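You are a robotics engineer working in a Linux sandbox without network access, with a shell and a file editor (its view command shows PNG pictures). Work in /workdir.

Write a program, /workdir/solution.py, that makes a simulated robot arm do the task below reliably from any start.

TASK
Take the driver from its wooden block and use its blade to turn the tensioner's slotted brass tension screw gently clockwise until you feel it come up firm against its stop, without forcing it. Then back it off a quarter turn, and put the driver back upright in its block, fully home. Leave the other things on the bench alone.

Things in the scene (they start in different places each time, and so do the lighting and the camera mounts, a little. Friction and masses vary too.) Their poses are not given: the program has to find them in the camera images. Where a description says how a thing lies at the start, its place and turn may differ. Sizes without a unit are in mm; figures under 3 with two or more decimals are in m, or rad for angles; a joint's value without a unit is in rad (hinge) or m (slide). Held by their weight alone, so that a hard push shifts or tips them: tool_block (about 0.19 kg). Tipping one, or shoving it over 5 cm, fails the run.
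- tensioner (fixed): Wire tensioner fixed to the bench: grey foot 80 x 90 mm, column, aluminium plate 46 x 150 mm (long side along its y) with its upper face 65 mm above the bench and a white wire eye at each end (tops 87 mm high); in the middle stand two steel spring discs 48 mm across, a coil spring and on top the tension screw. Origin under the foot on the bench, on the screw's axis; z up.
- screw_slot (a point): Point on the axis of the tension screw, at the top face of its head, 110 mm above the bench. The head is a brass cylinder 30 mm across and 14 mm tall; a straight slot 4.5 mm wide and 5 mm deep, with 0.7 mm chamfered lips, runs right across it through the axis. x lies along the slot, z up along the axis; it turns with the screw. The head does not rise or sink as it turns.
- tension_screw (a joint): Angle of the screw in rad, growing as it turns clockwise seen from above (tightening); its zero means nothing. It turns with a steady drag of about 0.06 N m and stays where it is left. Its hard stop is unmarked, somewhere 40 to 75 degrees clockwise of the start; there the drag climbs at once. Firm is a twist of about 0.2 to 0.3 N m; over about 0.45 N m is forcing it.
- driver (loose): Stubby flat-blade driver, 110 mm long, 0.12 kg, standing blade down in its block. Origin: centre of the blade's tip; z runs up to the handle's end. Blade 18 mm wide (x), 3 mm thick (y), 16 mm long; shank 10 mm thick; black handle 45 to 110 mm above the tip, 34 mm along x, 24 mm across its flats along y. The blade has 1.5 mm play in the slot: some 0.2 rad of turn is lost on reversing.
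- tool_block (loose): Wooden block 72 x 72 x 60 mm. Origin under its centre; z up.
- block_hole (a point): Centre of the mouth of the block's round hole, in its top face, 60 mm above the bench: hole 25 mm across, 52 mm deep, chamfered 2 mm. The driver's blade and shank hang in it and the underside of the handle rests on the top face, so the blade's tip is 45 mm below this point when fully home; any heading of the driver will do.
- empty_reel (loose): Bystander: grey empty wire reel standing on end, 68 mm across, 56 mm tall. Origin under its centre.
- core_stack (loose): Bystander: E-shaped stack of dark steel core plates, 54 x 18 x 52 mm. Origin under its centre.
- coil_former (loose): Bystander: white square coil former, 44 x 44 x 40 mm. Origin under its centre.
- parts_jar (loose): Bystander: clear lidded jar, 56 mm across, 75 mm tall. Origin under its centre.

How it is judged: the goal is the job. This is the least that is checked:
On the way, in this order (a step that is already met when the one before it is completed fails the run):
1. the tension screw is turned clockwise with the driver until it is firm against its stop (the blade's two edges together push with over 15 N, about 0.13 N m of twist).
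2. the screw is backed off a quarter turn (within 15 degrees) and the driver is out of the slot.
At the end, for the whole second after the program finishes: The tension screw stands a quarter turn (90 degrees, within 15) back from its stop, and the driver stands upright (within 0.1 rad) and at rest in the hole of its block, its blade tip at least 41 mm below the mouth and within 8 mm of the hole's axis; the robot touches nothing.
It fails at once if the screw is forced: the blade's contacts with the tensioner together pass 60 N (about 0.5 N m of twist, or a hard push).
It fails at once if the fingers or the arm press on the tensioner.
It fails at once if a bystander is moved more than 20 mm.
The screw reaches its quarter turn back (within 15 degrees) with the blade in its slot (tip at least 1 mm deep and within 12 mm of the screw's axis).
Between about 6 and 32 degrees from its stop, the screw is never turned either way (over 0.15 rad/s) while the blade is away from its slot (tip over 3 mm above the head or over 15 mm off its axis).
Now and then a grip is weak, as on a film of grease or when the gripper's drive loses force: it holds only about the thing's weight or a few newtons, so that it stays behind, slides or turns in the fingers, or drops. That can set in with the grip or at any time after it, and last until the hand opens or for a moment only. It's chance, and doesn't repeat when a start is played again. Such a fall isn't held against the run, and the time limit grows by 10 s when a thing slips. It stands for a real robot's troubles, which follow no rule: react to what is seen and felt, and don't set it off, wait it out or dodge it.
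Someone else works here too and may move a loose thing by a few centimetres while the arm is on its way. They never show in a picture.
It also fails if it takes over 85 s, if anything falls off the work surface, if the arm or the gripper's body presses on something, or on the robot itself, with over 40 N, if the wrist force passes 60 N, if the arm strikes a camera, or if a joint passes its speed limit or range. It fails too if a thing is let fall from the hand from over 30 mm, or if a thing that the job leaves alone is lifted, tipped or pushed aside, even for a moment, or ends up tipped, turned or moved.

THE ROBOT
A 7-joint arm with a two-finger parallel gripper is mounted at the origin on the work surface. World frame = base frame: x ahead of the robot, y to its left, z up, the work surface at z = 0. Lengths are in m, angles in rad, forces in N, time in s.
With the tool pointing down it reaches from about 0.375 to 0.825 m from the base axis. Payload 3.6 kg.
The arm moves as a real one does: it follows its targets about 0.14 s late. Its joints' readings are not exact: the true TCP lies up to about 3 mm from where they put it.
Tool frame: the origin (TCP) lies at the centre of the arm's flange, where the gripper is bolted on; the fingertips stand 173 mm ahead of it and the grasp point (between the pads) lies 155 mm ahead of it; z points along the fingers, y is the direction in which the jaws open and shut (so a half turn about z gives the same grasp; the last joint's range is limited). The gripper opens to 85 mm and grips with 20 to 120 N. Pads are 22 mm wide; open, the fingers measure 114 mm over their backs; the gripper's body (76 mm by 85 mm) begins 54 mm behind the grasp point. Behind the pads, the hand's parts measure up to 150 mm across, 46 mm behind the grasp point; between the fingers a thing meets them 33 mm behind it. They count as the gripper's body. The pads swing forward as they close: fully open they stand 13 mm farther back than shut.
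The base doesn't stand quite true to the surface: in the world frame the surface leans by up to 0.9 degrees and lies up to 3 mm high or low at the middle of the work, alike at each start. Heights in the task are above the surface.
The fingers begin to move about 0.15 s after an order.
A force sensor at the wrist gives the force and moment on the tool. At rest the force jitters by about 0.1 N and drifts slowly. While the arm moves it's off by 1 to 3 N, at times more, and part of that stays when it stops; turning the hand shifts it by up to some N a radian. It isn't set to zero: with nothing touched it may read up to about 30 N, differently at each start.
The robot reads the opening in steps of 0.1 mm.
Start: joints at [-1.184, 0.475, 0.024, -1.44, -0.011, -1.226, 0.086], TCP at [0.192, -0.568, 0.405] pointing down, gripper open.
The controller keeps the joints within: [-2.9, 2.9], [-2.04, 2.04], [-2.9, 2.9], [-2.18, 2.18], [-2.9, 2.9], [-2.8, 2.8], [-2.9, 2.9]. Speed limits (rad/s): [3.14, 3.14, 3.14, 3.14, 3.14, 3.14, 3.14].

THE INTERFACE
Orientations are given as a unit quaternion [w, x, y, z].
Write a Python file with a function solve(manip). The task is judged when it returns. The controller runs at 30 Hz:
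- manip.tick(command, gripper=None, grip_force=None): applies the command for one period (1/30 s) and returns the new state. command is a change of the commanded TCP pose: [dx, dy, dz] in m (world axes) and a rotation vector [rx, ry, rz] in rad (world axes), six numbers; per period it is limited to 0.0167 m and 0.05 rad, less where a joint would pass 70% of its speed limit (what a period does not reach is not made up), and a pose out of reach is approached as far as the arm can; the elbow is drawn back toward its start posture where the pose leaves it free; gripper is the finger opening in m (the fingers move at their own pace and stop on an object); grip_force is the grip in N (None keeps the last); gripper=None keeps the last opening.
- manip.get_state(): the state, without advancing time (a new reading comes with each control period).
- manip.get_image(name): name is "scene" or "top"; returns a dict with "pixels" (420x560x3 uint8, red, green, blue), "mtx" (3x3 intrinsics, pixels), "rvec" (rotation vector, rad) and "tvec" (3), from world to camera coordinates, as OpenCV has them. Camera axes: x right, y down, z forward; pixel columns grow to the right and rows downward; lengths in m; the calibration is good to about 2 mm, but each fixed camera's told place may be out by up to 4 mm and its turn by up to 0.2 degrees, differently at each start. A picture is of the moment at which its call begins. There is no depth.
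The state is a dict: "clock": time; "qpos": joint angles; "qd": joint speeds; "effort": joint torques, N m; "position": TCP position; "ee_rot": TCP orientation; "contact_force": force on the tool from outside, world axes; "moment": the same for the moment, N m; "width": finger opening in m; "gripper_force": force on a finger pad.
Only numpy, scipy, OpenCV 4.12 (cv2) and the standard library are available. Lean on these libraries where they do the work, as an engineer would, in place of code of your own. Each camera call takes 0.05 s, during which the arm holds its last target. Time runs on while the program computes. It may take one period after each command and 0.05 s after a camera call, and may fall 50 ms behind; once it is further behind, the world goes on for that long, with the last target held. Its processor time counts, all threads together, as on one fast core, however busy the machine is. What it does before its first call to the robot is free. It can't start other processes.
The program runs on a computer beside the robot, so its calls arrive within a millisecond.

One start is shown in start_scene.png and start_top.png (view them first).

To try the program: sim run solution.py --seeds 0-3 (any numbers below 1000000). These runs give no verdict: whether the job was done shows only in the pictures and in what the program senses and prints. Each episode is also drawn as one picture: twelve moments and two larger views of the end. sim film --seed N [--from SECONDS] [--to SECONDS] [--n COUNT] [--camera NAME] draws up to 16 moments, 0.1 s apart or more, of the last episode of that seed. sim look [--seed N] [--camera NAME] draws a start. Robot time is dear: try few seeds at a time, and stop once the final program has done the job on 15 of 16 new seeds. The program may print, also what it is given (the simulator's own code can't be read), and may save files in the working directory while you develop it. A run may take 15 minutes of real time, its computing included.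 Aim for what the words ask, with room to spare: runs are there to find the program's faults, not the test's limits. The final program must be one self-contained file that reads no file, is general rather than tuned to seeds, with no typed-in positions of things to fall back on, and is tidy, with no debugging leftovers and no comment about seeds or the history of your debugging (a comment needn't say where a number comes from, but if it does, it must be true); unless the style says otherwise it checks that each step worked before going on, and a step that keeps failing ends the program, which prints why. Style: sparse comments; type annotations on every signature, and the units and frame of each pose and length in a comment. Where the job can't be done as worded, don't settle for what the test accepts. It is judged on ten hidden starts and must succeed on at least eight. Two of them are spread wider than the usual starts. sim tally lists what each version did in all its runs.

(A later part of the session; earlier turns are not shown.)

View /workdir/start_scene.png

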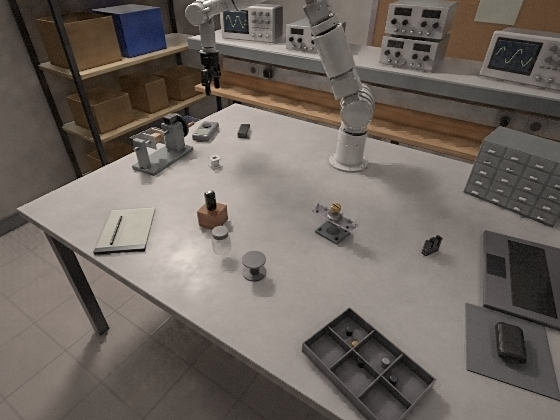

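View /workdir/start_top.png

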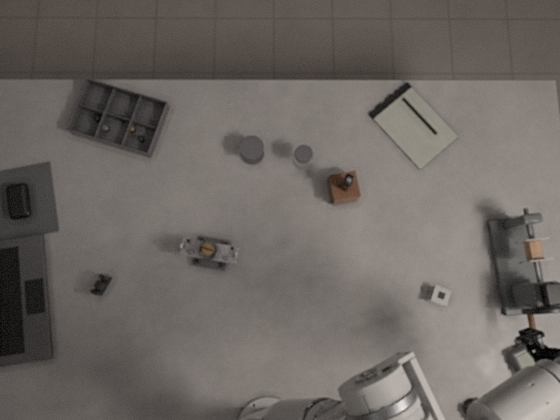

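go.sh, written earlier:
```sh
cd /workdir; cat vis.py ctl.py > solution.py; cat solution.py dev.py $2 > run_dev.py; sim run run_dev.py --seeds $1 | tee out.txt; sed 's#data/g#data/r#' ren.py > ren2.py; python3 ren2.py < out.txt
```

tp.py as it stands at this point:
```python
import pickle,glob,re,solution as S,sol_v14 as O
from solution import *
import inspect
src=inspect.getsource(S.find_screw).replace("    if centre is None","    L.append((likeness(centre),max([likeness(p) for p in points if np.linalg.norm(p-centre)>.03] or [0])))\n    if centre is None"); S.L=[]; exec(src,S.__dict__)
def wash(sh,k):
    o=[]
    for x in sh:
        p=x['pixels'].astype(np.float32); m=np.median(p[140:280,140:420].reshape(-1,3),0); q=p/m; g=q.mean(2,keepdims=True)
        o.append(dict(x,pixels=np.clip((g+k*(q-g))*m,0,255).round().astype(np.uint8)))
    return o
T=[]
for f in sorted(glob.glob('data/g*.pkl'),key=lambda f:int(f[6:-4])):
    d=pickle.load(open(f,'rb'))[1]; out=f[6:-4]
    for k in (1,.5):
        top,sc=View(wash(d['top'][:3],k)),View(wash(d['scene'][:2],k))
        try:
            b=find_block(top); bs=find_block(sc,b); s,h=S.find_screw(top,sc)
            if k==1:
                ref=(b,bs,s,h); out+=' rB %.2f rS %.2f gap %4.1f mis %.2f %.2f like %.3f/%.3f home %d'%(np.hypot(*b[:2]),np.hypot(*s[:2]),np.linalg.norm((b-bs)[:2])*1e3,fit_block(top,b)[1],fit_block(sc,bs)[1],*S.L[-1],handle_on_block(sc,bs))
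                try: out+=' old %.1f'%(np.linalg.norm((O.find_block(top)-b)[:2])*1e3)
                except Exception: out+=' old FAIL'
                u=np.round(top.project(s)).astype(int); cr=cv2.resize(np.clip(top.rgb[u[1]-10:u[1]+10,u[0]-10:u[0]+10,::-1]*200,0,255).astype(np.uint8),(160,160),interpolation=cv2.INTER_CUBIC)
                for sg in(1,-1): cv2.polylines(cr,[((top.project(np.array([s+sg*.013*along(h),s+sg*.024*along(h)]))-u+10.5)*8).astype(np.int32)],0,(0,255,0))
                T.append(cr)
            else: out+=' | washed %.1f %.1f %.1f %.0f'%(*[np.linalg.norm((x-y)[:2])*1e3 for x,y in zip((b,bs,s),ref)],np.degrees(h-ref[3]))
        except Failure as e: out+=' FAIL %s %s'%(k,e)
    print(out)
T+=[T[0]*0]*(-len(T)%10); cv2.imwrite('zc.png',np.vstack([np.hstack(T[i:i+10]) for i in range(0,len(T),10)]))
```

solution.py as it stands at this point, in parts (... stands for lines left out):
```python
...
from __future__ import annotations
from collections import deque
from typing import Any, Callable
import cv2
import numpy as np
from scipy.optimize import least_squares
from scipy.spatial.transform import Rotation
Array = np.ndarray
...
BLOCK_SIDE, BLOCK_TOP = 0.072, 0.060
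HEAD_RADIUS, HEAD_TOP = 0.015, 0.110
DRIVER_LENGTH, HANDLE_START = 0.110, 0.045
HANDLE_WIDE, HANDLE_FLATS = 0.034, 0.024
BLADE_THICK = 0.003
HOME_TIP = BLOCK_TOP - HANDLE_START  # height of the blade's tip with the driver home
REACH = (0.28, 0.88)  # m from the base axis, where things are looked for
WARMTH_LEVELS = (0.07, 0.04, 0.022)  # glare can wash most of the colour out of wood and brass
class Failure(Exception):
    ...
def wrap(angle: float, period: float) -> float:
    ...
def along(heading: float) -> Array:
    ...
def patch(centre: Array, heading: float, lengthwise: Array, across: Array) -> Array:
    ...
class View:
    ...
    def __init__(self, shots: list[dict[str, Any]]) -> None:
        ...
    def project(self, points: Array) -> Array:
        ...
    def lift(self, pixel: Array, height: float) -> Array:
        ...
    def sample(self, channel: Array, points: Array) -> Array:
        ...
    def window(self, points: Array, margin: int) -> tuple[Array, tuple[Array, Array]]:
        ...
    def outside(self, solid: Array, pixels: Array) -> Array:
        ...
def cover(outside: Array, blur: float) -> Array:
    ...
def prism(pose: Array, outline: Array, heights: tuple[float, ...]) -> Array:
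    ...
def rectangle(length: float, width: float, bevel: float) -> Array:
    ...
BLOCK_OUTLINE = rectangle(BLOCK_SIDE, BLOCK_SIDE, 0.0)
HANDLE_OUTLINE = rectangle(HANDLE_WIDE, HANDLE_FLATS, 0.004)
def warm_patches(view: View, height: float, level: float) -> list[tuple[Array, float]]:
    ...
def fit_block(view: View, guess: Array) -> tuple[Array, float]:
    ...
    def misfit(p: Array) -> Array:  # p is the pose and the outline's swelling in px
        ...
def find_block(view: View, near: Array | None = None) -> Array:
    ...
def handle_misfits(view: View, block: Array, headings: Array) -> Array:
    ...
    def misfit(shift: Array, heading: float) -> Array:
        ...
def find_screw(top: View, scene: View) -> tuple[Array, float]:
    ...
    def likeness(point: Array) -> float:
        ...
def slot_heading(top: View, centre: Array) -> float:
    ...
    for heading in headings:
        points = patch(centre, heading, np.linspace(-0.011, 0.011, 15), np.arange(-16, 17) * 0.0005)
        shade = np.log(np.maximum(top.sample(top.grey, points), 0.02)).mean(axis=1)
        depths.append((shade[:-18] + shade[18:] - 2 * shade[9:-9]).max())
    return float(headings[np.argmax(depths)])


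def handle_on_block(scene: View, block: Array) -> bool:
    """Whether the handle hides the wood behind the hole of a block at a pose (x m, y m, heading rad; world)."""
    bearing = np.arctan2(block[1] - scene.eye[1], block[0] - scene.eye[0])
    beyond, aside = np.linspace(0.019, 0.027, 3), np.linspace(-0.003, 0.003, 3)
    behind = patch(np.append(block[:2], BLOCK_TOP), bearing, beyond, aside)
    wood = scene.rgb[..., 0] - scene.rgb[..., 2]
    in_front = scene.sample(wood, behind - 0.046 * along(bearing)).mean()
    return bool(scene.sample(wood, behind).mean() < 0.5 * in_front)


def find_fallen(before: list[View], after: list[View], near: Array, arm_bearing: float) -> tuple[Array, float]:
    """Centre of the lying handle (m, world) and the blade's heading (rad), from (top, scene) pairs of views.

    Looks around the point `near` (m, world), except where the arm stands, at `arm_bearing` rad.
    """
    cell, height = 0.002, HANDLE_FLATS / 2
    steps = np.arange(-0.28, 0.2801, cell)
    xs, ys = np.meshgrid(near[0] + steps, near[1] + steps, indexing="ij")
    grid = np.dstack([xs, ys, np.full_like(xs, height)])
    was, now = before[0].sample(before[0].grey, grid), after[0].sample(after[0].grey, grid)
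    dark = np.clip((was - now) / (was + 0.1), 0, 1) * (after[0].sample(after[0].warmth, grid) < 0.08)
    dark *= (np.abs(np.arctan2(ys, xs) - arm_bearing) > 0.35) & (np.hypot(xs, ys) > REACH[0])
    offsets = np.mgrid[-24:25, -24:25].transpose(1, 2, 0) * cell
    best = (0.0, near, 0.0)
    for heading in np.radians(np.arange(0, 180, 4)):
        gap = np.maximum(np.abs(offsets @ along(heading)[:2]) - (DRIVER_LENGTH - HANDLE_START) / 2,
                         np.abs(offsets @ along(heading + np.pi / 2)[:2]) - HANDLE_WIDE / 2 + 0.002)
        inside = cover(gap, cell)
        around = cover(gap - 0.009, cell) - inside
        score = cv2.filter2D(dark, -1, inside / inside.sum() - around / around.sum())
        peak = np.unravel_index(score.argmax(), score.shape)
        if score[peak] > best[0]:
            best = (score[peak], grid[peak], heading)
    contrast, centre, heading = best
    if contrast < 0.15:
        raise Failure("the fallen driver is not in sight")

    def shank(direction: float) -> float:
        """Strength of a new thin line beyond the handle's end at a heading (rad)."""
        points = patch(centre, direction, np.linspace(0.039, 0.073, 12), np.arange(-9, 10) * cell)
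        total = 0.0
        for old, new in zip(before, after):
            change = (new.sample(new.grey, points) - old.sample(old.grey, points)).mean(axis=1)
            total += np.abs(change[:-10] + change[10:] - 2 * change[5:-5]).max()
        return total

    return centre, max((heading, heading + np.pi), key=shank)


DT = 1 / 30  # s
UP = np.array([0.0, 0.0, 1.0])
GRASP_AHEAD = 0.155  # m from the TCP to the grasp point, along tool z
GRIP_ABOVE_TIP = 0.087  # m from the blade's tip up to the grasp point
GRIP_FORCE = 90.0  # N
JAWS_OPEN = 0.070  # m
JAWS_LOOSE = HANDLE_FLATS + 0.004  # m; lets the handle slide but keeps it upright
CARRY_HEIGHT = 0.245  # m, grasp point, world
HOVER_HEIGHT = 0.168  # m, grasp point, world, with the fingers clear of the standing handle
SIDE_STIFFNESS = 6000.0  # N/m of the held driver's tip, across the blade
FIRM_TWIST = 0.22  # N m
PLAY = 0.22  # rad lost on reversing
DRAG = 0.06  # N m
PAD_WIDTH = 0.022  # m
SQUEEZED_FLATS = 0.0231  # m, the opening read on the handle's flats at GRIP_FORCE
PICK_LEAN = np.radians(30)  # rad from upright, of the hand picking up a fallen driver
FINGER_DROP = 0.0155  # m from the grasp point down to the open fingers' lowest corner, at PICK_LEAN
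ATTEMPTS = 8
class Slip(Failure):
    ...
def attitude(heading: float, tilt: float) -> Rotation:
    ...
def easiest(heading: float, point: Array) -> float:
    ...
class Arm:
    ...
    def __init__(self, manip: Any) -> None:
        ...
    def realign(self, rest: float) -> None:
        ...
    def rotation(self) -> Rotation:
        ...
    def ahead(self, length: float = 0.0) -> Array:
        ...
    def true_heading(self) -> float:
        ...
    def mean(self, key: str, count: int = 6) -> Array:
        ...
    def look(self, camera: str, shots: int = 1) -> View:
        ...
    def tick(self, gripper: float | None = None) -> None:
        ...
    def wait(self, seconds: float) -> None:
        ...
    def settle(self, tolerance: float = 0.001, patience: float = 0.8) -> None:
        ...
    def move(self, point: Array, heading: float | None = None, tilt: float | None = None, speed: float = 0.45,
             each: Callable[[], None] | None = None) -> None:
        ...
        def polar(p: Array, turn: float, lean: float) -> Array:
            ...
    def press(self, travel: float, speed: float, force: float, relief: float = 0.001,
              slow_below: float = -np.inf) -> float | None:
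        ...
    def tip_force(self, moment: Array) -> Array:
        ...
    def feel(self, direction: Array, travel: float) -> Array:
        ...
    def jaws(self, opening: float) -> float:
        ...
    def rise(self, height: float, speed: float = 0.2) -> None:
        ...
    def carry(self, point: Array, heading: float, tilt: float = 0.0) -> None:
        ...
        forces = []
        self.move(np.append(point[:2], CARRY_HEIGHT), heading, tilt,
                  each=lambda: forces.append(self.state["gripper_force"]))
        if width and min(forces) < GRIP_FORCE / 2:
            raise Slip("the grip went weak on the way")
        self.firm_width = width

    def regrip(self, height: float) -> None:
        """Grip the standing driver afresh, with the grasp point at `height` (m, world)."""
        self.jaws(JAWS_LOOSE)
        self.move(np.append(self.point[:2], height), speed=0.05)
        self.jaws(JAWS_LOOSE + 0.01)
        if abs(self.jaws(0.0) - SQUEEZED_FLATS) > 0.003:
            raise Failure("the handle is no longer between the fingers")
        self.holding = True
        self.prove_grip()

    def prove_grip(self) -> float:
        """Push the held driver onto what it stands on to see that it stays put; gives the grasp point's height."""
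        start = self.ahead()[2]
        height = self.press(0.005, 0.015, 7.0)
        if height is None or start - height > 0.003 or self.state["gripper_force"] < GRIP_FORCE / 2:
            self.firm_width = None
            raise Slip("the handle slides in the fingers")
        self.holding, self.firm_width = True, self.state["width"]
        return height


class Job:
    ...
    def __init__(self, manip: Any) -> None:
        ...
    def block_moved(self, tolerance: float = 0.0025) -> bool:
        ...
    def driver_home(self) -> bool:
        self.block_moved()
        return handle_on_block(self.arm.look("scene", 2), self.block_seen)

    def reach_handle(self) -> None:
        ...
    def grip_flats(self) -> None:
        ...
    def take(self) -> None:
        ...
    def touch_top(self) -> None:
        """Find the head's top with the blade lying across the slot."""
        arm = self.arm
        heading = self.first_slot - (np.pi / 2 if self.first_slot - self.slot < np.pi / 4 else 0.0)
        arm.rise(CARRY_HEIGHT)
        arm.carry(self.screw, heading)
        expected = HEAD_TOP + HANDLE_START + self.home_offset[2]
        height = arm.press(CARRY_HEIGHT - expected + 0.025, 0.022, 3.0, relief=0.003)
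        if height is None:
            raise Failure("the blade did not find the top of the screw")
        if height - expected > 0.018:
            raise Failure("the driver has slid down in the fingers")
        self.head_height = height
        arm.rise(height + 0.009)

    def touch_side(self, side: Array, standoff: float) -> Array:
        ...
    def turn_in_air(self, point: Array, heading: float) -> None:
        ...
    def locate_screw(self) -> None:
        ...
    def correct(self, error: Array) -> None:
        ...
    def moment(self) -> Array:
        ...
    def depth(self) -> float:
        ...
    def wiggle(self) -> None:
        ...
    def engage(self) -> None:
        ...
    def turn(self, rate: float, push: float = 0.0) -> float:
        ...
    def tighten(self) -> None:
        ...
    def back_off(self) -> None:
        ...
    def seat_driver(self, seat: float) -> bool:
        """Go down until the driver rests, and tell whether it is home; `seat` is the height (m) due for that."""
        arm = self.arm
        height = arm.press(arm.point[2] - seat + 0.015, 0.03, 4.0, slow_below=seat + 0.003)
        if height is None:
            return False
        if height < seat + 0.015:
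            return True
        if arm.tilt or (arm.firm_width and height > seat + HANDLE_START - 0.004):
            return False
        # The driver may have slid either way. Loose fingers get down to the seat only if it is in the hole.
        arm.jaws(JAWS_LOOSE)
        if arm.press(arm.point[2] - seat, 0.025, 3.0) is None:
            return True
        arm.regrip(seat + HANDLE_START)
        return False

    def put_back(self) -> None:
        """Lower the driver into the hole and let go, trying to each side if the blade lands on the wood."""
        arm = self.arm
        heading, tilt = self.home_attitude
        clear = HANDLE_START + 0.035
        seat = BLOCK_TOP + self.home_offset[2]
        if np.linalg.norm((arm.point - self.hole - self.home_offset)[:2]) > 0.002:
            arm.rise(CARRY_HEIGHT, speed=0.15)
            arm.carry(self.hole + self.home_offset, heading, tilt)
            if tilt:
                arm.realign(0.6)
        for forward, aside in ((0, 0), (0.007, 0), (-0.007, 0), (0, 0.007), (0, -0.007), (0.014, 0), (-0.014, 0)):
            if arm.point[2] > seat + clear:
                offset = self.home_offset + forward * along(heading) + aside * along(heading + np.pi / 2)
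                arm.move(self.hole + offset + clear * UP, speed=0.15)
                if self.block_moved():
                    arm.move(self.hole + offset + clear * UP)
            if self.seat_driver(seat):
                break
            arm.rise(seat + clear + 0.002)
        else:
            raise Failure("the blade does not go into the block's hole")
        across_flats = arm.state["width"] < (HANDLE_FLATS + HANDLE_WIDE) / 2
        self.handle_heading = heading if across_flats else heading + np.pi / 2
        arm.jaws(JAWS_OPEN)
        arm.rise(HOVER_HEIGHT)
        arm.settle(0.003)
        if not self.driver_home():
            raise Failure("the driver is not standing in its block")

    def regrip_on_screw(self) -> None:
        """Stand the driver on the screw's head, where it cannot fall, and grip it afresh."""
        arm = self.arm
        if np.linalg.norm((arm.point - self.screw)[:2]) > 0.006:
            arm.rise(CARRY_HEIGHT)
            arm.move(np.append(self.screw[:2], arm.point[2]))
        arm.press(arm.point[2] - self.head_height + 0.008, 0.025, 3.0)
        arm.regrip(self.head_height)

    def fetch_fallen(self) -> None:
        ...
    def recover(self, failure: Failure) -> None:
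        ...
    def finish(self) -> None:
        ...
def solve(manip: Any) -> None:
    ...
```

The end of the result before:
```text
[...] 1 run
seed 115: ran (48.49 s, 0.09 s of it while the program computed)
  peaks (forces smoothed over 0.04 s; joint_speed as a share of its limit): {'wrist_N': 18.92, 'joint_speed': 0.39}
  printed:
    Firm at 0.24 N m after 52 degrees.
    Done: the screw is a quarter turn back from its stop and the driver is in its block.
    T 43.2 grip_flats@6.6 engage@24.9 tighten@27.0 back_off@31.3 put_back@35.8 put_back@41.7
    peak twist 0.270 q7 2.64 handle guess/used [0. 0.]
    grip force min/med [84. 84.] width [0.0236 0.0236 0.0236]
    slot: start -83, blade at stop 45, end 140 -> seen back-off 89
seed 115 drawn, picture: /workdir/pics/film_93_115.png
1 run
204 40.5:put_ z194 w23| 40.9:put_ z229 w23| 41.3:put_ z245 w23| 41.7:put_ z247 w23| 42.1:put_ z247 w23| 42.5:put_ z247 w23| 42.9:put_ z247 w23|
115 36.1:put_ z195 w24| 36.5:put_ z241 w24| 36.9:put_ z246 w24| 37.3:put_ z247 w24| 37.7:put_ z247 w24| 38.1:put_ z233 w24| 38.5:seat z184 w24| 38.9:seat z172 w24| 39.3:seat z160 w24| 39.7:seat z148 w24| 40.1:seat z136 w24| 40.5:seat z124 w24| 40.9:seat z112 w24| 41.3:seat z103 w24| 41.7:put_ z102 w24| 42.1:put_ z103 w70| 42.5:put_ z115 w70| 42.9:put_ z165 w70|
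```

```bash
cd /workdir; cat > h_a.py <<'E'

def HOOK(box,g):
    j=box['j']
    if box['tag']=='back_off' and 'p' not in box: box['p']=1; j.home_offset-=.009*along(j.home_attitude[0])
    if box['tag']=='seat_driver' and j.arm.point[2]>.16: j.arm.firm_width=None
    return g
E
cat > h_b.py <<'E'

def HOOK(box,g):
    j=box['j']; t=j.arm.state['clock']
    if box['tag']=='seat_driver' and 'p' not in box and j.arm.ahead()[2]<.125: box['p']=t
    if 'p' in box and t-box['p']<.3: return .0255 if t-box['p']<.22 else 0.
    return g
E
bash go.sh 204 h_a.py | grep -v "KEY"; bash go.sh 115 h_b.py | grep -v KEY; python3 - <<'E'
import pickle
for s in (204,115):
    log,_=pickle.load(open(f'data/r{s}.pkl','rb')); print(s,' '.join('%.1f:%s z%.0f w%.0f|'%(l['clock'],l['tag'][:4],l['position'][2]*1e3-155,l['width']*1e3) for l in log[::12] if l['tag'] in('seat_driver','put_back','recover')))
E
sim tally | tail -3
```

```text
seed 204: ran (81.32 s, 0.33 s of it while the program computed)
  peaks (forces smoothed over 0.04 s; joint_speed as a share of its limit): {'wrist_N': 16.99, 'joint_speed': 0.51}
  printed:
    At 8.9 s: the grip went weak.
    At 11.6 s: the driver slipped out of the fingers.
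    Firm at 0.24 N m after 58 degrees.
    At 53.8 s: the driver is not standing in its block.
    Done: the screw is a quarter turn back from its stop and the driver is in its block.
    T 76.6 grip_flats@5.2 recover@9.0 put_back@11.1 recover@11.7 grip_flats@16.0 engage@32.3 tighten@34.5 back_off@39.3 put_back@44.0 put_back@52.3 recover@54.0 fetch_fallen@54.8 put_back@67.4 put_back@75.2
    peak twist 0.275 q7 1.58 handle guess/used [-50. -21.]
    grip force min/med [10. 88.] width [0.0231 0.0231 0.0241]
    slot: start 65, blade at stop 7, end 105 -> seen back-off 92
seed 204 drawn, picture: /workdir/pics/film_94_204.png
1 run
seed 115: ran (48.82 s, 0.08 s of it while the program computed)
  peaks (forces smoothed over 0.04 s; joint_speed as a share of its limit): {'wrist_N': 15.58, 'joint_speed': 0.39}
  printed:
    Firm at 0.24 N m after 52 degrees.
    At 40.7 s: the grip went weak.
    Done: the screw is a quarter turn back from its stop and the driver is in its block.
    T 43.5 grip_flats@6.6 engage@24.9 tighten@27.0 back_off@31.3 put_back@35.9 recover@40.8 put_back@42.0
    peak twist 0.270 q7 2.64 handle guess/used [0. 0.]
    grip force min/med [84. 84.] width [0.0236 0.0236 0.0236]
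    slot: start -83, blade at stop 45, end 141 -> seen back-off 90
seed 115 drawn, picture: /workdir/pics/film_95_115.png
1 run
204 9.3:seat z105 w24| 9.7:seat z105 w24| 10.1:seat z98 w24| 10.5:seat z93 w24| 10.9:seat z88 w24| 11.3:put_ z90 w24| 11.7:reco z155 w10| 12.1:reco z173 w0| 12.5:reco z174 w56| 44.3:put_ z218 w23| 44.7:put_ z245 w23| 45.1:put_ z247 w23| 45.5:put_ z247 w23| 45.9:put_ z247 w23| 46.3:put_ z247 w23| 46.7:put_ z247 w23| 47.1:put_ z247 w23| 47.5:put_ z247 w23| 47.9:put_ z230 w23| 48.4:seat z183 w23| 48.8:seat z171 w23| 49.2:seat z159 w23| 49.6:seat z147 w23| 50.0:seat z145 w24| 50.4:seat z144 w28| 50.8:seat z136 w28| 51.2:seat z124 w28| 51.6:seat z114 w28| 52.0:seat z104 w28| 52.4:put_ z101 w28| 52.8:put_ z100 w70| 53.2:put_ z116 w70| 53.6:put_ z166 w70| 54.1:reco z168 w70| 54.5:reco z168 w70| 67.5:put_ z184 w32| 67.9:put_ z219 w32| 68.3:put_ z231 w32| 68.7:put_ z244 w32| 69.1:put_ z247 w32| 69.5:put_ z226 w32| 69.9:put_ z195 w32| 70.3:put_ z171 w32| 70.7:put_ z168 w32| 71.1:put_ z167 w32| 71.5:put_ z147 w32| 71.9:seat z102 w32| 72.3:seat z90 w32| 72.7:seat z78 w32| 73.1:seat z66 w32| 73.5:seat z54 w32| 73.9:seat z42 w32| 74.3:seat z30 w32| 74.7:seat z22 w32| 75.1:seat z19 w32| 75.5:put_ z19 w67| 75.9:put_ z26 w70| 76.3:put_ z82 w70|
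115 36.1:put_ z192 w24| 36.5:put_ z239 w24| 36.9:put_ z245 w24| 37.3:put_ z247 w24| 37.7:put_ z247 w24| 38.1:put_ z237 w24| 38.5:seat z185 w24| 38.9:seat z173 w24| 39.3:seat z161 w24| 39.7:seat z149 w24| 40.1:seat z137 w24| 40.5:seat z125 w24| 40.9:reco z116 w26| 41.3:seat z110 w24| 41.7:seat z103 w24| 42.1:put_ z102 w25| 42.5:put_ z103 w70| 42.9:put_ z124 w70| 43.3:put_ z166 w70|
version 19, run_dev.py: 1 runs, on seeds 204; peak wrist force 17 N, highest fall 116 mm, largest shift of a thing to be left alone 0 mm
version 20, run_dev.py: 1 runs, on seeds 115; peak wrist force 16 N, highest fall 0 mm, largest shift of a thing to be left alone 0 mm
The program as it stands hasn't run.
```

```bash
cd /workdir; sim film --seed 204 --from 49.6 --to 53.4 --n 16; python3 - <<'E'
import pickle,cv2,glob,os,numpy as np
log,_=pickle.load(open(f'data/r204.pkl','rb'))
L=[l for l in log if 49.4<l['clock']<52.4]
for l in L[::2]: print(round(l['clock'],2),round(l['position'][2]*1e3-155,1),round(l['width']*1e3,1),round(l['gripper_force'],1),(l['contact_force']-L[0]['contact_force']).round(1),(l['moment']-L[0]['moment']).round(2))
im=cv2.imread(max(glob.glob('pics/part_*_204.png'),key=os.path.getmtime)); T=[cv2.resize(im[r*225+60:r*225+125,c*300+105:c*300+185],None,fx=5,fy=5,interpolation=cv2.INTER_CUBIC) for r in range(4) for c in range(4)]
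cv2.imwrite('zc.png',np.vstack([np.hstack(T[i:i+4]) for i in range(0,16,4)]))
E
```

View /workdir/zc.png

```text
picture: /workdir/pics/part_4_204.png
49.43 150.7 23.1 88.6 [0. 0. 0.] [0. 0. 0.]
49.5 148.7 23.1 88.6 [ 0.2  0.3 -0.1] [-0.  0. -0.]
49.57 146.7 23.1 88.6 [ 0.2  0.  -0.3] [ 0.    0.01 -0.  ]
49.63 145.4 23.1 90.2 [-0.9  1.8 14.3] [ 0.48  0.51 -0.  ]
49.7 145.2 23.1 90.7 [-2.2  2.9 17.5] [0.71 0.78 0.  ]
49.77 145.2 23.1 90.8 [-1.8  2.9 15.8] [ 0.67  0.69 -0.  ]
49.83 145.2 23.1 90.7 [-1.9  2.5 14.1] [0.59 0.69 0.01]
49.9 145.3 23.1 90.6 [-1.8  2.5 13.8] [0.59 0.66 0.  ]
49.97 145.2 24.4 0.0 [ 0.2 -0.3  2.7] [-0.05 -0.   -0.  ]
50.03 144.3 27.9 0.0 [0.2 0.6 0.8] [ 0.   -0.01  0.  ]
50.1 144.3 27.9 0.0 [0.5 0.6 0.8] [-0.01 -0.    0.01]
50.17 144.7 27.9 0.0 [0.3 0.7 0.9] [-0.   -0.01 -0.  ]
50.23 145.0 27.9 0.0 [0.6 0.4 1.4] [-0.01 -0.01  0.  ]
50.3 144.5 27.9 0.0 [0.5 0.4 1.4] [0. 0. 0.]
50.37 143.6 27.9 0.0 [0.2 0.5 1.1] [-0.01  0.01 -0.  ]
50.43 142.8 27.9 0.0 [0.7 0.3 1. ] [-0.   -0.01  0.  ]
50.5 141.9 27.9 0.0 [0.1 0.1 0.9] [-0.01  0.01 -0.  ]
50.57 141.0 27.9 0.0 [0.3 0.5 1.1] [-0.02  0.01  0.  ]
50.63 139.7 27.9 0.0 [0.5 0.8 1.9] [-0.01  0.02  0.  ]
50.7 137.7 27.9 0.0 [0.1 0.5 0.9] [-0.01  0.01 -0.  ]
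50.77 135.6 27.9 0.0 [0.3 0.8 0.8] [-0.  0.  0.]
50.83 133.6 27.9 0.0 [0.5 0.6 0.8] [-0. -0.  0.]
50.9 131.6 27.9 0.0 [0.2 1.  0.9] [-0.01  0.    0.  ]
50.97 129.7 27.9 0.0 [0.3 0.4 1. ] [-0.01  0.01  0.  ]
51.03 127.9 27.9 0.0 [0.1 0.1 1. ] [-0.01  0.    0.01]
51.1 126.1 27.9 0.0 [0.1 0.1 0.9] [-0.02  0.   -0.  ]
51.17 124.4 27.9 0.0 [0.7 0.  1.3] [-0.01  0.    0.  ]
51.23 122.7 27.9 0.0 [0.5 0.6 1.1] [-0.01 -0.    0.  ]
51.3 121.0 27.9 0.0 [0.6 0.3 1. ] [-0.02  0.    0.01]
51.37 119.3 27.9 0.0 [0.4 0.7 1. ] [-0.    0.01 -0.  ]
51.43 117.6 27.9 0.0 [0.1 0.8 0.9] [-0.    0.   -0.01]
51.5 116.0 27.9 0.0 [0.2 0.4 0.9] [-0.    0.01 -0.  ]
51.57 114.3 27.9 0.0 [0.3 0.5 0.4] [ 0.01  0.   -0.01]
51.63 112.6 27.9 0.0 [0.1 0.5 0.9] [-0.   -0.01  0.  ]
51.7 110.9 27.9 0.0 [0.1 0.6 1.4] [ 0. -0.  0.]
51.77 109.3 27.9 0.0 [0.3 0.3 1.3] [-0.01  0.01 -0.  ]
51.83 107.6 27.9 0.0 [0.  0.5 1.6] [-0.01  0.   -0.01]
51.9 105.9 27.9 0.0 [0.1 0.8 1.6] [-0.01  0.01 -0.  ]
51.97 104.3 27.9 0.0 [0.6 0.3 1.3] [-0.01  0.   -0.01]
52.03 102.6 27.9 0.0 [0.5 0.3 0.9] [-0.01  0.01  0.01]
52.1 101.5 27.9 0.0 [0.4 0.5 1. ] [-0.01 -0.   -0.  ]
52.17 101.0 27.9 0.0 [0.6 0.4 1.3] [ 0. -0.  0.]
52.23 100.9 27.9 0.0 [0.5 0.4 1.2] [-0.01 -0.01 -0.  ]
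52.3 100.7 27.9 0.0 [0.5 0.4 1.1] [-0. -0. -0.]
52.37 100.5 27.9 0.0 [0.5 0.6 1.3] [-0.01 -0.01 -0.  ]
```

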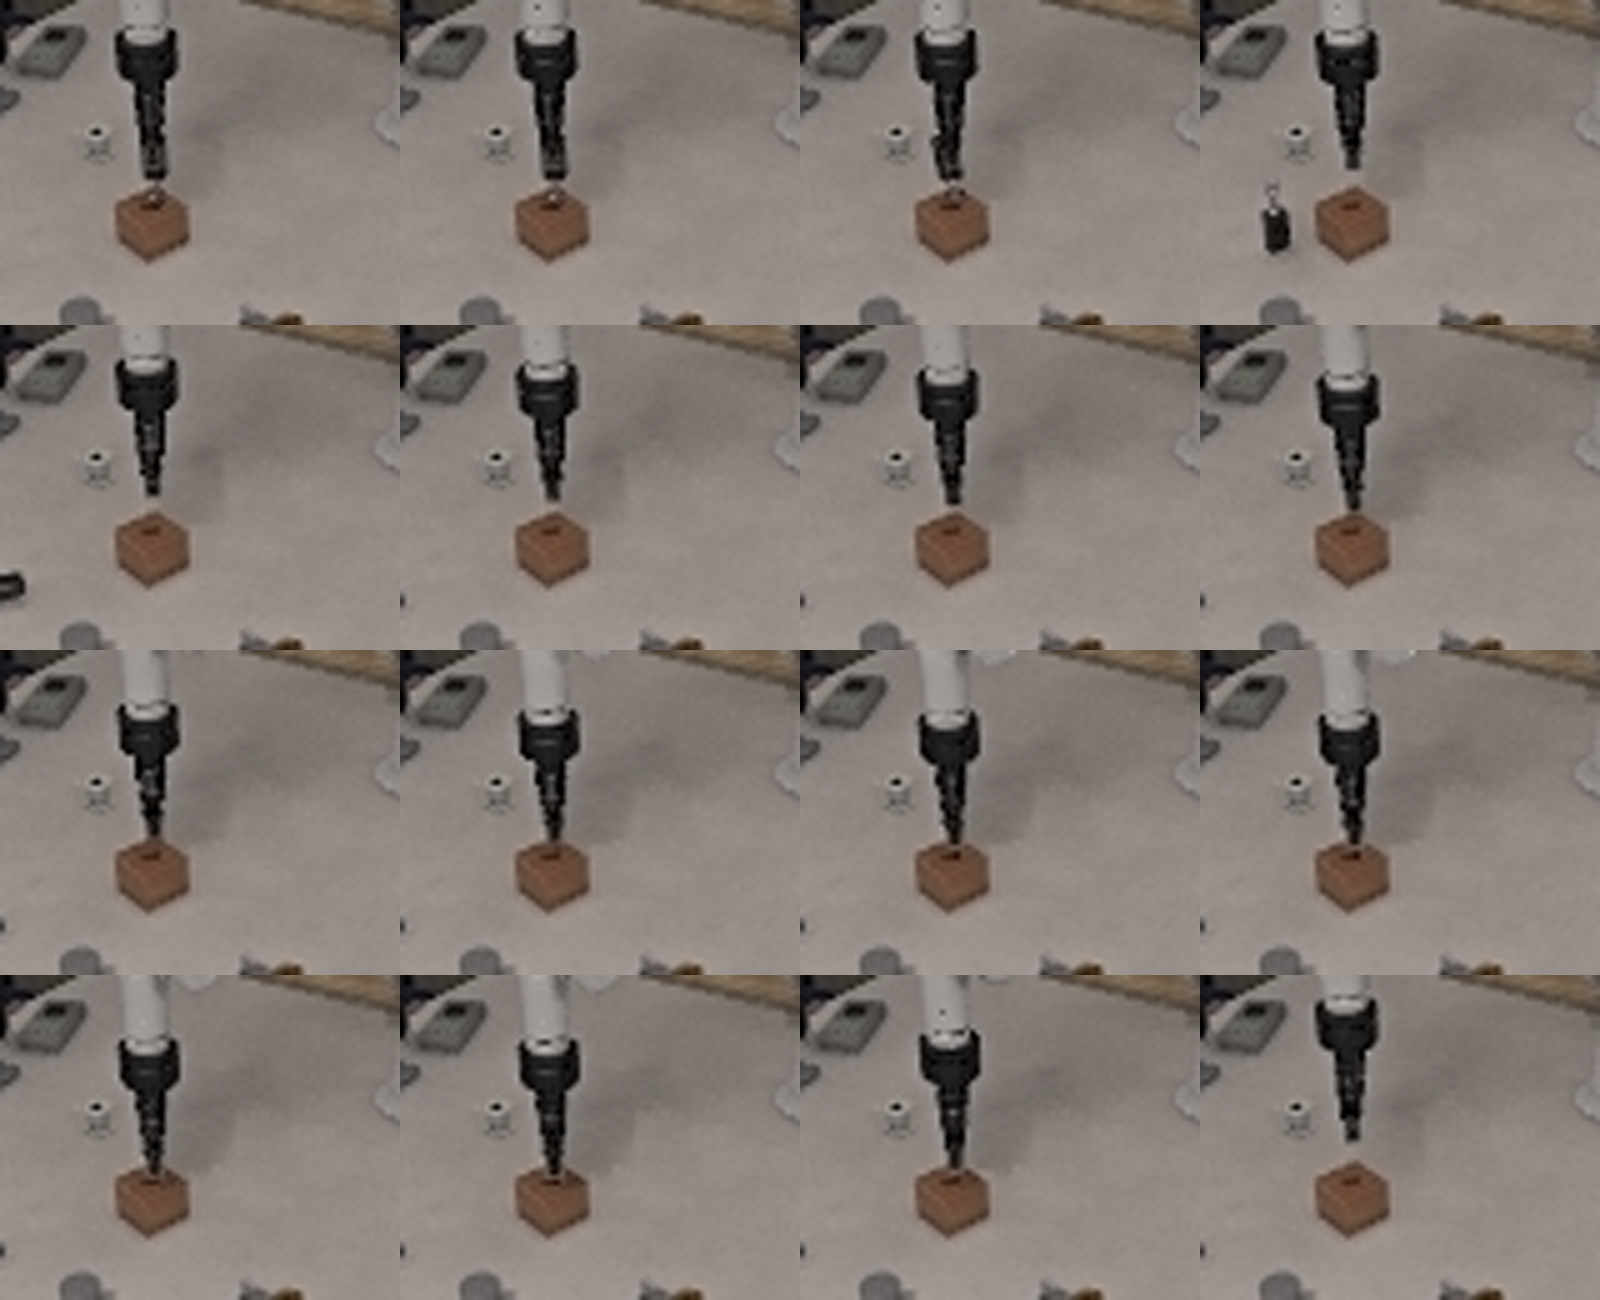

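```bash
cd /workdir; python3 - <<'E'
s=open('ctl.py').read()
def rep(a,b):
    global s
    assert s.count(a)==1,(a,s.count(a)); s=s.replace(a,b)
a=s.index("        if height is None:\n            return False"); b=s.index("    def put_back")
s=s[:a]+'''        if height is not None and height < seat + 0.015:
            return True
        if height is not None and height > seat + HANDLE_START - 0.004:
            return False
        # The driver may have slid either way in the fingers, so the height alone does not tell.
        return handle_on_block(arm.look("scene", 2), self.block_seen)

'''+s[b:]
a=s.index("    def regrip(self"); b=s.index("    def prove_grip")
s=s[:a]+s[b:]
rep("        arm.regrip(self.head_height)\n",'''        arm.jaws(HANDLE_FLATS + 0.004)
        arm.move(np.append(arm.point[:2], self.head_height), speed=0.05)
        arm.jaws(HANDLE_FLATS + 0.014)
        if abs(arm.jaws(0.0) - SQUEEZED_FLATS) > 0.003:
            raise Failure("the handle is no longer between the fingers")
        arm.holding = True
        arm.prove_grip()
''')
rep("JAWS_LOOSE = HANDLE_FLATS + 0.004  # m; lets the handle slide but keeps it upright\n","")
rep("Stand the driver on the screw's head, where it cannot fall, and grip it afresh.","Stand the driver on the screw's head and grip it afresh.")
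open('ctl.py','w').write(s)
s=open('vis.py').read()
a=s.index("def handle_on_block"); b=s.index("def find_fallen")
s=s[:a]+'''def hidden_width(scene: View, block: Array) -> float:
    """Width (m) of the wood that is hidden behind the hole of a block at a pose (x m, y m, heading rad; world)."""
    bearing = np.arctan2(block[1] - scene.eye[1], block[0] - scene.eye[0])
    behind = patch(np.append(block[:2], BLOCK_TOP), bearing, np.linspace(0.019, 0.025, 3), np.arange(-20, 21) * 0.001)
    wood = scene.rgb[..., 0] - scene.rgb[..., 2]
    in_front = scene.sample(wood, behind - 0.046 * along(bearing)).mean()
    return 0.001 * np.count_nonzero(scene.sample(wood, behind).mean(axis=1) < 0.4 * in_front)


def handle_on_block(scene: View, block: Array) -> bool:
    """Whether something wider than the shank stands on the hole of a block at a pose as above."""
    return hidden_width(scene, block) > 0.015


'''+s[b:]
open('vis.py','w').write(s)
E
cat > h_a.py <<'E'

def HOOK(box,g):
    j=box['j']
    if box['tag']=='back_off' and 'p' not in box: box['p']=1; j.home_offset-=.008*along(j.home_attitude[0])
    return g
_sd=Job.seat_driver
def _s(s,seat):
    r=_sd(s,seat); print('seat',r,round(s.arm.ahead()[2]-seat,4),'hidden',hidden_width(s.arm.look('scene',2),s.block_seen)); return r
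Job.seat_driver=_s
E
cat vis.py ctl.py > solution.py; python3 - <<'E'
import pickle,glob
from solution import *
W=[]
for f in glob.glob('data/g*.pkl'):
    d=pickle.load(open(f,'rb'))[1]; top,sc=View(d['top'][:3]),View(d['scene'][:2]); W.append(round(1e3*hidden_width(sc,find_block(sc,find_block(top)))))
print('start',sorted(W))
for f in sorted(glob.glob('data/r*.pkl')):
    log,ims=pickle.load(open(f,'rb')); b0=find_block(View([ims[1][2]]),find_block(View([ims[0][2]])))
    print(f[5:],' '.join('%.0fs:%.0f'%(t,1e3*hidden_width(View([im]),find_block(View([im]),b0))) for t,c,im in ims[2:] if c=='scene'))
E
bash go.sh 204,106 h_a.py | grep -v "KEY\|drawn"
```

```text
start [18, 20, 20, 20, 22, 22, 23, 23, 23, 23, 24, 24, 24, 25, 26, 27, 27, 27, 27, 27, 28, 29, 29, 29, 30, 30, 30, 30, 31, 32, 33, 33, 34, 35, 37, 37, 38]
r0.pkl 3s:26 5s:30 63s:0 67s:25 67s:25 71s:25
r1.pkl 5s:27 7s:26 12s:0 12s:0 14s:0 26s:0 28s:0 32s:25 32s:23 35s:22 37s:21 70s:0 75s:22 75s:22 80s:22
r10.pkl 3s:24 4s:23 6s:24 37s:0 42s:23 42s:24 45s:25
r101.pkl 4s:24 6s:22 42s:0 47s:14 47s:15 51s:16
r105.pkl 3s:35 5s:38 42s:0 47s:35 47s:35 50s:35
r11.pkl 2s:22 5s:22 9s:0 9s:0 11s:0 22s:0 27s:26 27s:26 29s:28 32s:34 64s:0 69s:25 69s:27 71s:25
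r115.pkl 4s:31 6s:29 38s:0 43s:30 43s:30 47s:29
r2.pkl 3s:30 5s:33 49s:0 54s:31 54s:32 57s:32
r204.pkl 3s:35 5s:36 13s:33 13s:33 14s:33 16s:33 48s:0 54s:0 54s:0 55s:0 55s:0 57s:0 72s:0 77s:35 77s:34 80s:33
r3.pkl 4s:36 6s:39 38s:0 42s:35 42s:36 46s:36
r4.pkl 3s:28 5s:31 25s:0 25s:0 27s:0 40s:0 45s:33 45s:33 48s:27 51s:35 82s:0
r5.pkl 4s:38 7s:38 45s:0 50s:35 50s:35 54s:35
r6.pkl 3s:27 6s:27 39s:0 43s:26 43s:26 47s:25
r7.pkl 4s:30 6s:31 42s:0 47s:27 47s:26 51s:27
r8.pkl 3s:21 5s:23 54s:0 58s:21 58s:21 61s:23
r9.pkl 3s:30 6s:33 40s:0 45s:30 45s:29 48s:30
seed 204: ran (51.02 s, 0.07 s of it while the program computed)
  peaks (forces smoothed over 0.04 s; joint_speed as a share of its limit): {'wrist_N': 16.96, 'joint_speed': 0.41}
  printed:
    Firm at 0.24 N m after 56 degrees.
    seat False 0.0444 hidden 0.007
    seat True 0.0001 hidden 0.034
    Done: the screw is a quarter turn back from its stop and the driver is in its block.
    T 46.9 grip_flats@5.2 engage@23.9 tighten@26.2 back_off@30.8 put_back@35.4 put_back@41.4 put_back@45.5
    peak twist 0.278 q7 1.63 handle guess/used [-50. -52.]
    grip force min/med [83. 86.] width [0.0234 0.0234 0.0235]
    slot: start 65, blade at stop 9, end 106 -> seen back-off 91
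seed 106: ran (55.54 s, 0.09 s of it while the program computed)
  peaks (forces smoothed over 0.04 s; joint_speed as a share of its limit): {'wrist_N': 12.36, 'joint_speed': 0.38}
  printed:
    Firm at 0.23 N m after 76 degrees.
    seat False 0.0443 hidden 0.0
    seat True 0.0001 hidden 0.036000000000000004
    Done: the screw is a quarter turn back from its stop and the driver is in its block.
    T 49.4 grip_flats@7.1 engage@26.0 tighten@28.2 back_off@34.4 put_back@39.0 put_back@44.0 put_back@48.0
    peak twist 0.259 q7 2.74 handle guess/used [40. 40.]
    grip force min/med [87. 87.] width [0.0231 0.0232 0.0232]
    slot: start -85, blade at stop 19, end 120 -> seen back-off 95
2 run
```

```bash
cd /workdir; python3 - <<'E'
s=open('vis.py').read()
a=s.index("def handle_on_block"); b=s.index("def find_fallen"); open('vis.py','w').write(s[:a]+s[b:])
s=open('ctl.py').read()
def rep(a,b):
    global s
    assert s.count(a)==1,(a,s.count(a)); s=s.replace(a,b)
rep('''so the height alone does not tell.
        return handle_on_block(arm.look("scene", 2), self.block_seen)''','''so look: a seated handle hides more than the shank does.
        return hidden_width(arm.look("scene", 2), self.block_seen) > 0.013''')
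rep('handle_on_block(self.arm.look("scene", 2), self.block_seen)','hidden_width(self.arm.look("scene", 2), self.block_seen) > 0.006')
open('ctl.py','w').write(s)
E
cat vis.py ctl.py > solution.py; python3 -m pyflakes solution.py; awk 'length>120' solution.py; grep -n "handle_on_block\|print(" solution.py; sim run solution.py --seeds 300-307 | tee a1.txt | grep -v drawn
```

```text
513:        print(f"The block has moved {1000 * np.linalg.norm(shift):.0f} mm.")
699:        print(f"Firm at {self.moment()[2]:.2f} N m after {np.degrees(self.first_slot - self.stop):.0f} degrees.")
851:        print(f"Giving up: {failure}.")
859:            print("Done: the screw is a quarter turn back from its stop and the driver is in its block.")
863:            print(f"At {job.arm.state['clock']:.1f} s: {failure}.")
864:    print(f"Giving up after {ATTEMPTS} attempts: {trouble}.")
seed 300: ran (49.45 s, 0.08 s of it while the program computed)
  peaks (forces smoothed over 0.04 s; joint_speed as a share of its limit): {'wrist_N': 15.2, 'joint_speed': 0.43}
  printed:
    At 8.7 s: the handle slides in the fingers.
    Firm at 0.24 N m after 56 degrees.
    Done: the screw is a quarter turn back from its stop and the driver is in its block.
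seed 301: ran (45.23 s, 0.07 s of it while the program computed)
  peaks (forces smoothed over 0.04 s; joint_speed as a share of its limit): {'wrist_N': 13.44, 'joint_speed': 0.38}
  printed:
    Firm at 0.22 N m after 63 degrees.
    Done: the screw is a quarter turn back from its stop and the driver is in its block.
seed 302: ran (46.03 s, 0.07 s of it while the program computed)
  peaks (forces smoothed over 0.04 s; joint_speed as a share of its limit): {'wrist_N': 15.17, 'joint_speed': 0.39}
  printed:
    Firm at 0.23 N m after 50 degrees.
    Done: the screw is a quarter turn back from its stop and the driver is in its block.
seed 303: ran (49.72 s, 0.08 s of it while the program computed)
  peaks (forces smoothed over 0.04 s; joint_speed as a share of its limit): {'wrist_N': 11.17, 'joint_speed': 0.41}
  printed:
    At 8.3 s: the handle slides in the fingers.
    Firm at 0.26 N m after 60 degrees.
    Done: the screw is a quarter turn back from its stop and the driver is in its block.
seed 304: ran (60.87 s, 0.07 s of it while the program computed)
  peaks (forces smoothed over 0.04 s; joint_speed as a share of its limit): {'wrist_N': 13.49, 'joint_speed': 0.42}
  printed:
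    At 15.8 s: the handle slides in the fingers.
    Firm at 0.23 N m after 75 degrees.
    Done: the screw is a quarter turn back from its stop and the driver is in its block.
seed 305: ran (45.68 s, 0.07 s of it while the program computed)
  peaks (forces smoothed over 0.04 s; joint_speed as a share of its limit): {'wrist_N': 10.92, 'joint_speed': 0.55}
  printed:
    Firm at 0.24 N m after 49 degrees.
    Done: the screw is a quarter turn back from its stop and the driver is in its block.
seed 306: ran (63.82 s, 0.07 s of it while the program computed)
  peaks (forces smoothed over 0.04 s; joint_speed as a share of its limit): {'wrist_N': 19.58, 'joint_speed': 0.41}
  printed:
    At 11.7 s: the handle slides in the fingers.
    At 20.7 s: the handle slides in the fingers.
    Firm at 0.23 N m after 69 degrees.
    Done: the screw is a quarter turn back from its stop and the driver is in its block.
seed 307: ran (42.83 s, 0.07 s of it while the program computed)
  peaks (forces smoothed over 0.04 s; joint_speed as a share of its limit): {'wrist_N': 17.83, 'joint_speed': 0.42}
  printed:
    Firm at 0.23 N m after 58 degrees.
    Done: the screw is a quarter turn back from its stop and the driver is in its block.
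8 run
```

```bash
cd /workdir; sim run solution.py --seeds 308-315 | tee a2.txt | grep -v drawn; sim tally | tail -1; python3 - <<'E'
import cv2,glob,numpy as np,re
T=[]
fs={int(m[1]):m[2] for f in('a1.txt','a2.txt') for m in re.finditer(r'seed (\d+) drawn, picture: (\S+)',open(f).read())}
for s in sorted(fs):
    im=cv2.imread(fs[s])[675:,600:][150:330,160:480]; im=cv2.resize(im,None,fx=1.5,fy=1.5,interpolation=cv2.INTER_CUBIC); cv2.putText(im,str(s),(5,20),0,.7,(0,255,255),2); T.append(im)
while len(T)%4: T.append(T[0]*0)
cv2.imwrite('ends.png',np.vstack([np.hstack(T[i:i+4]) for i in range(0,len(T),4)]))
E
```

View /workdir/ends.png

```text
seed 308: ran (46.59 s, 0.07 s of it while the program computed)
  peaks (forces smoothed over 0.04 s; joint_speed as a share of its limit): {'wrist_N': 12.41, 'joint_speed': 0.38}
  printed:
    Firm at 0.23 N m after 60 degrees.
    Done: the screw is a quarter turn back from its stop and the driver is in its block.
seed 309: ran (47.54 s, 0.07 s of it while the program computed)
  peaks (forces smoothed over 0.04 s; joint_speed as a share of its limit): {'wrist_N': 13.19, 'joint_speed': 0.47}
  printed:
    At 7.6 s: the handle slides in the fingers.
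    Firm at 0.24 N m after 58 degrees.
    Done: the screw is a quarter turn back from its stop and the driver is in its block.
seed 310: ran (41.69 s, 0.07 s of it while the program computed)
  peaks (forces smoothed over 0.04 s; joint_speed as a share of its limit): {'wrist_N': 16.92, 'joint_speed': 0.43}
  printed:
    Firm at 0.23 N m after 56 degrees.
    Done: the screw is a quarter turn back from its stop and the driver is in its block.
seed 311: ran (42.73 s, 0.07 s of it while the program computed)
  peaks (forces smoothed over 0.04 s; joint_speed as a share of its limit): {'wrist_N': 15.96, 'joint_speed': 0.42}
  printed:
    Firm at 0.23 N m after 54 degrees.
    Done: the screw is a quarter turn back from its stop and the driver is in its block.
seed 312: ran (46.03 s, 0.07 s of it while the program computed)
  peaks (forces smoothed over 0.04 s; joint_speed as a share of its limit): {'wrist_N': 16.38, 'joint_speed': 0.45}
  printed:
    Firm at 0.23 N m after 79 degrees.
    Done: the screw is a quarter turn back from its stop and the driver is in its block.
seed 313: ran (43.99 s, 0.07 s of it while the program computed)
  peaks (forces smoothed over 0.04 s; joint_speed as a share of its limit): {'wrist_N': 25.62, 'joint_speed': 0.48}
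  printed:
    Firm at 0.23 N m after 50 degrees.
    At 32.7 s: the handle slides in the fingers.
    Done: the screw is a quarter turn back from its stop and the driver is in its block.
seed 314: ran (48.03 s, 0.07 s of it while the program computed)
  peaks (forces smoothed over 0.04 s; joint_speed as a share of its limit): {'wrist_N': 17.72, 'joint_speed': 0.39}
  printed:
    Firm at 0.24 N m after 71 degrees.
    Done: the screw is a quarter turn back from its stop and the driver is in its block.
seed 315: ran (43.43 s, 0.07 s of it while the program computed)
  peaks (forces smoothed over 0.04 s; joint_speed as a share of its limit): {'wrist_N': 11.03, 'joint_speed': 0.42}
  printed:
    Firm at 0.23 N m after 71 degrees.
    Done: the screw is a quarter turn back from its stop and the driver is in its block.
8 run
version 22, solution.py as it stands: 16 runs, on seeds 300-315; peak wrist force 26 N, highest fall 0 mm, largest shift of a thing to be left alone 0 mm
```

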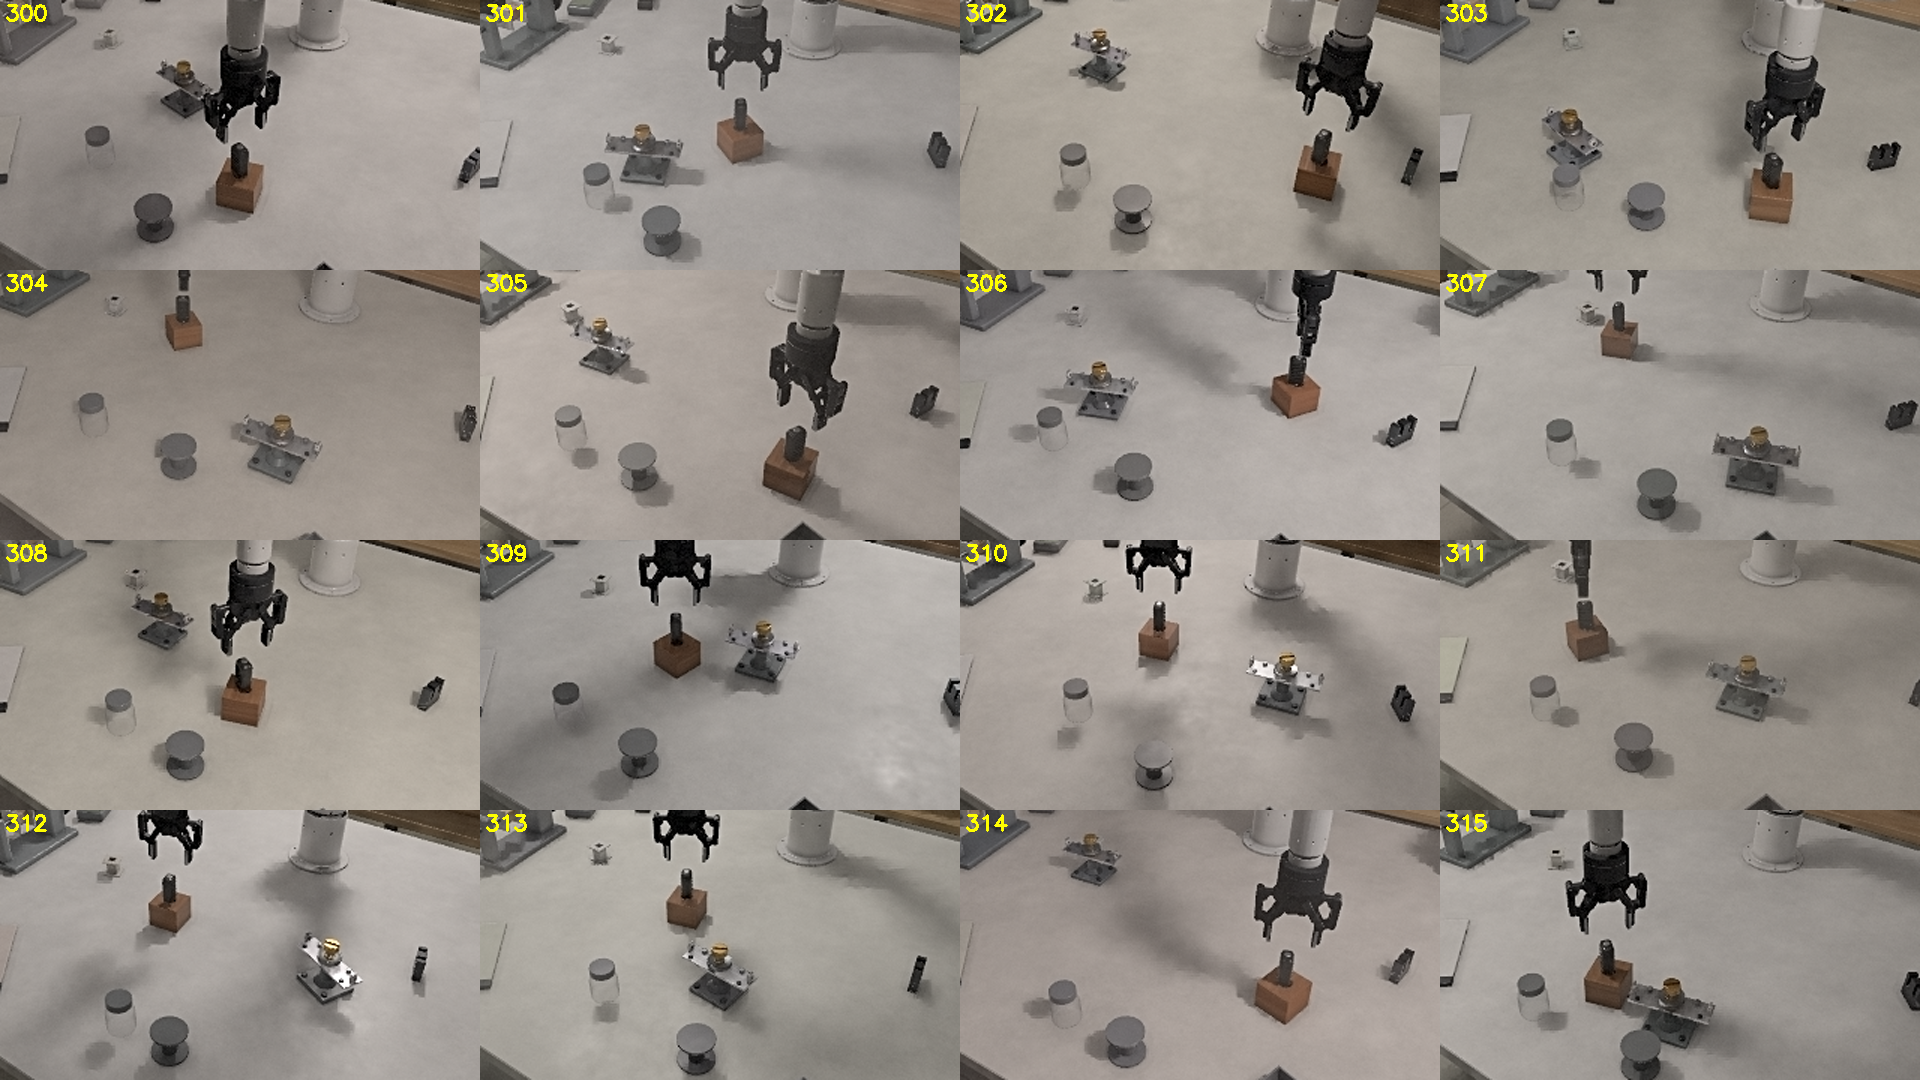

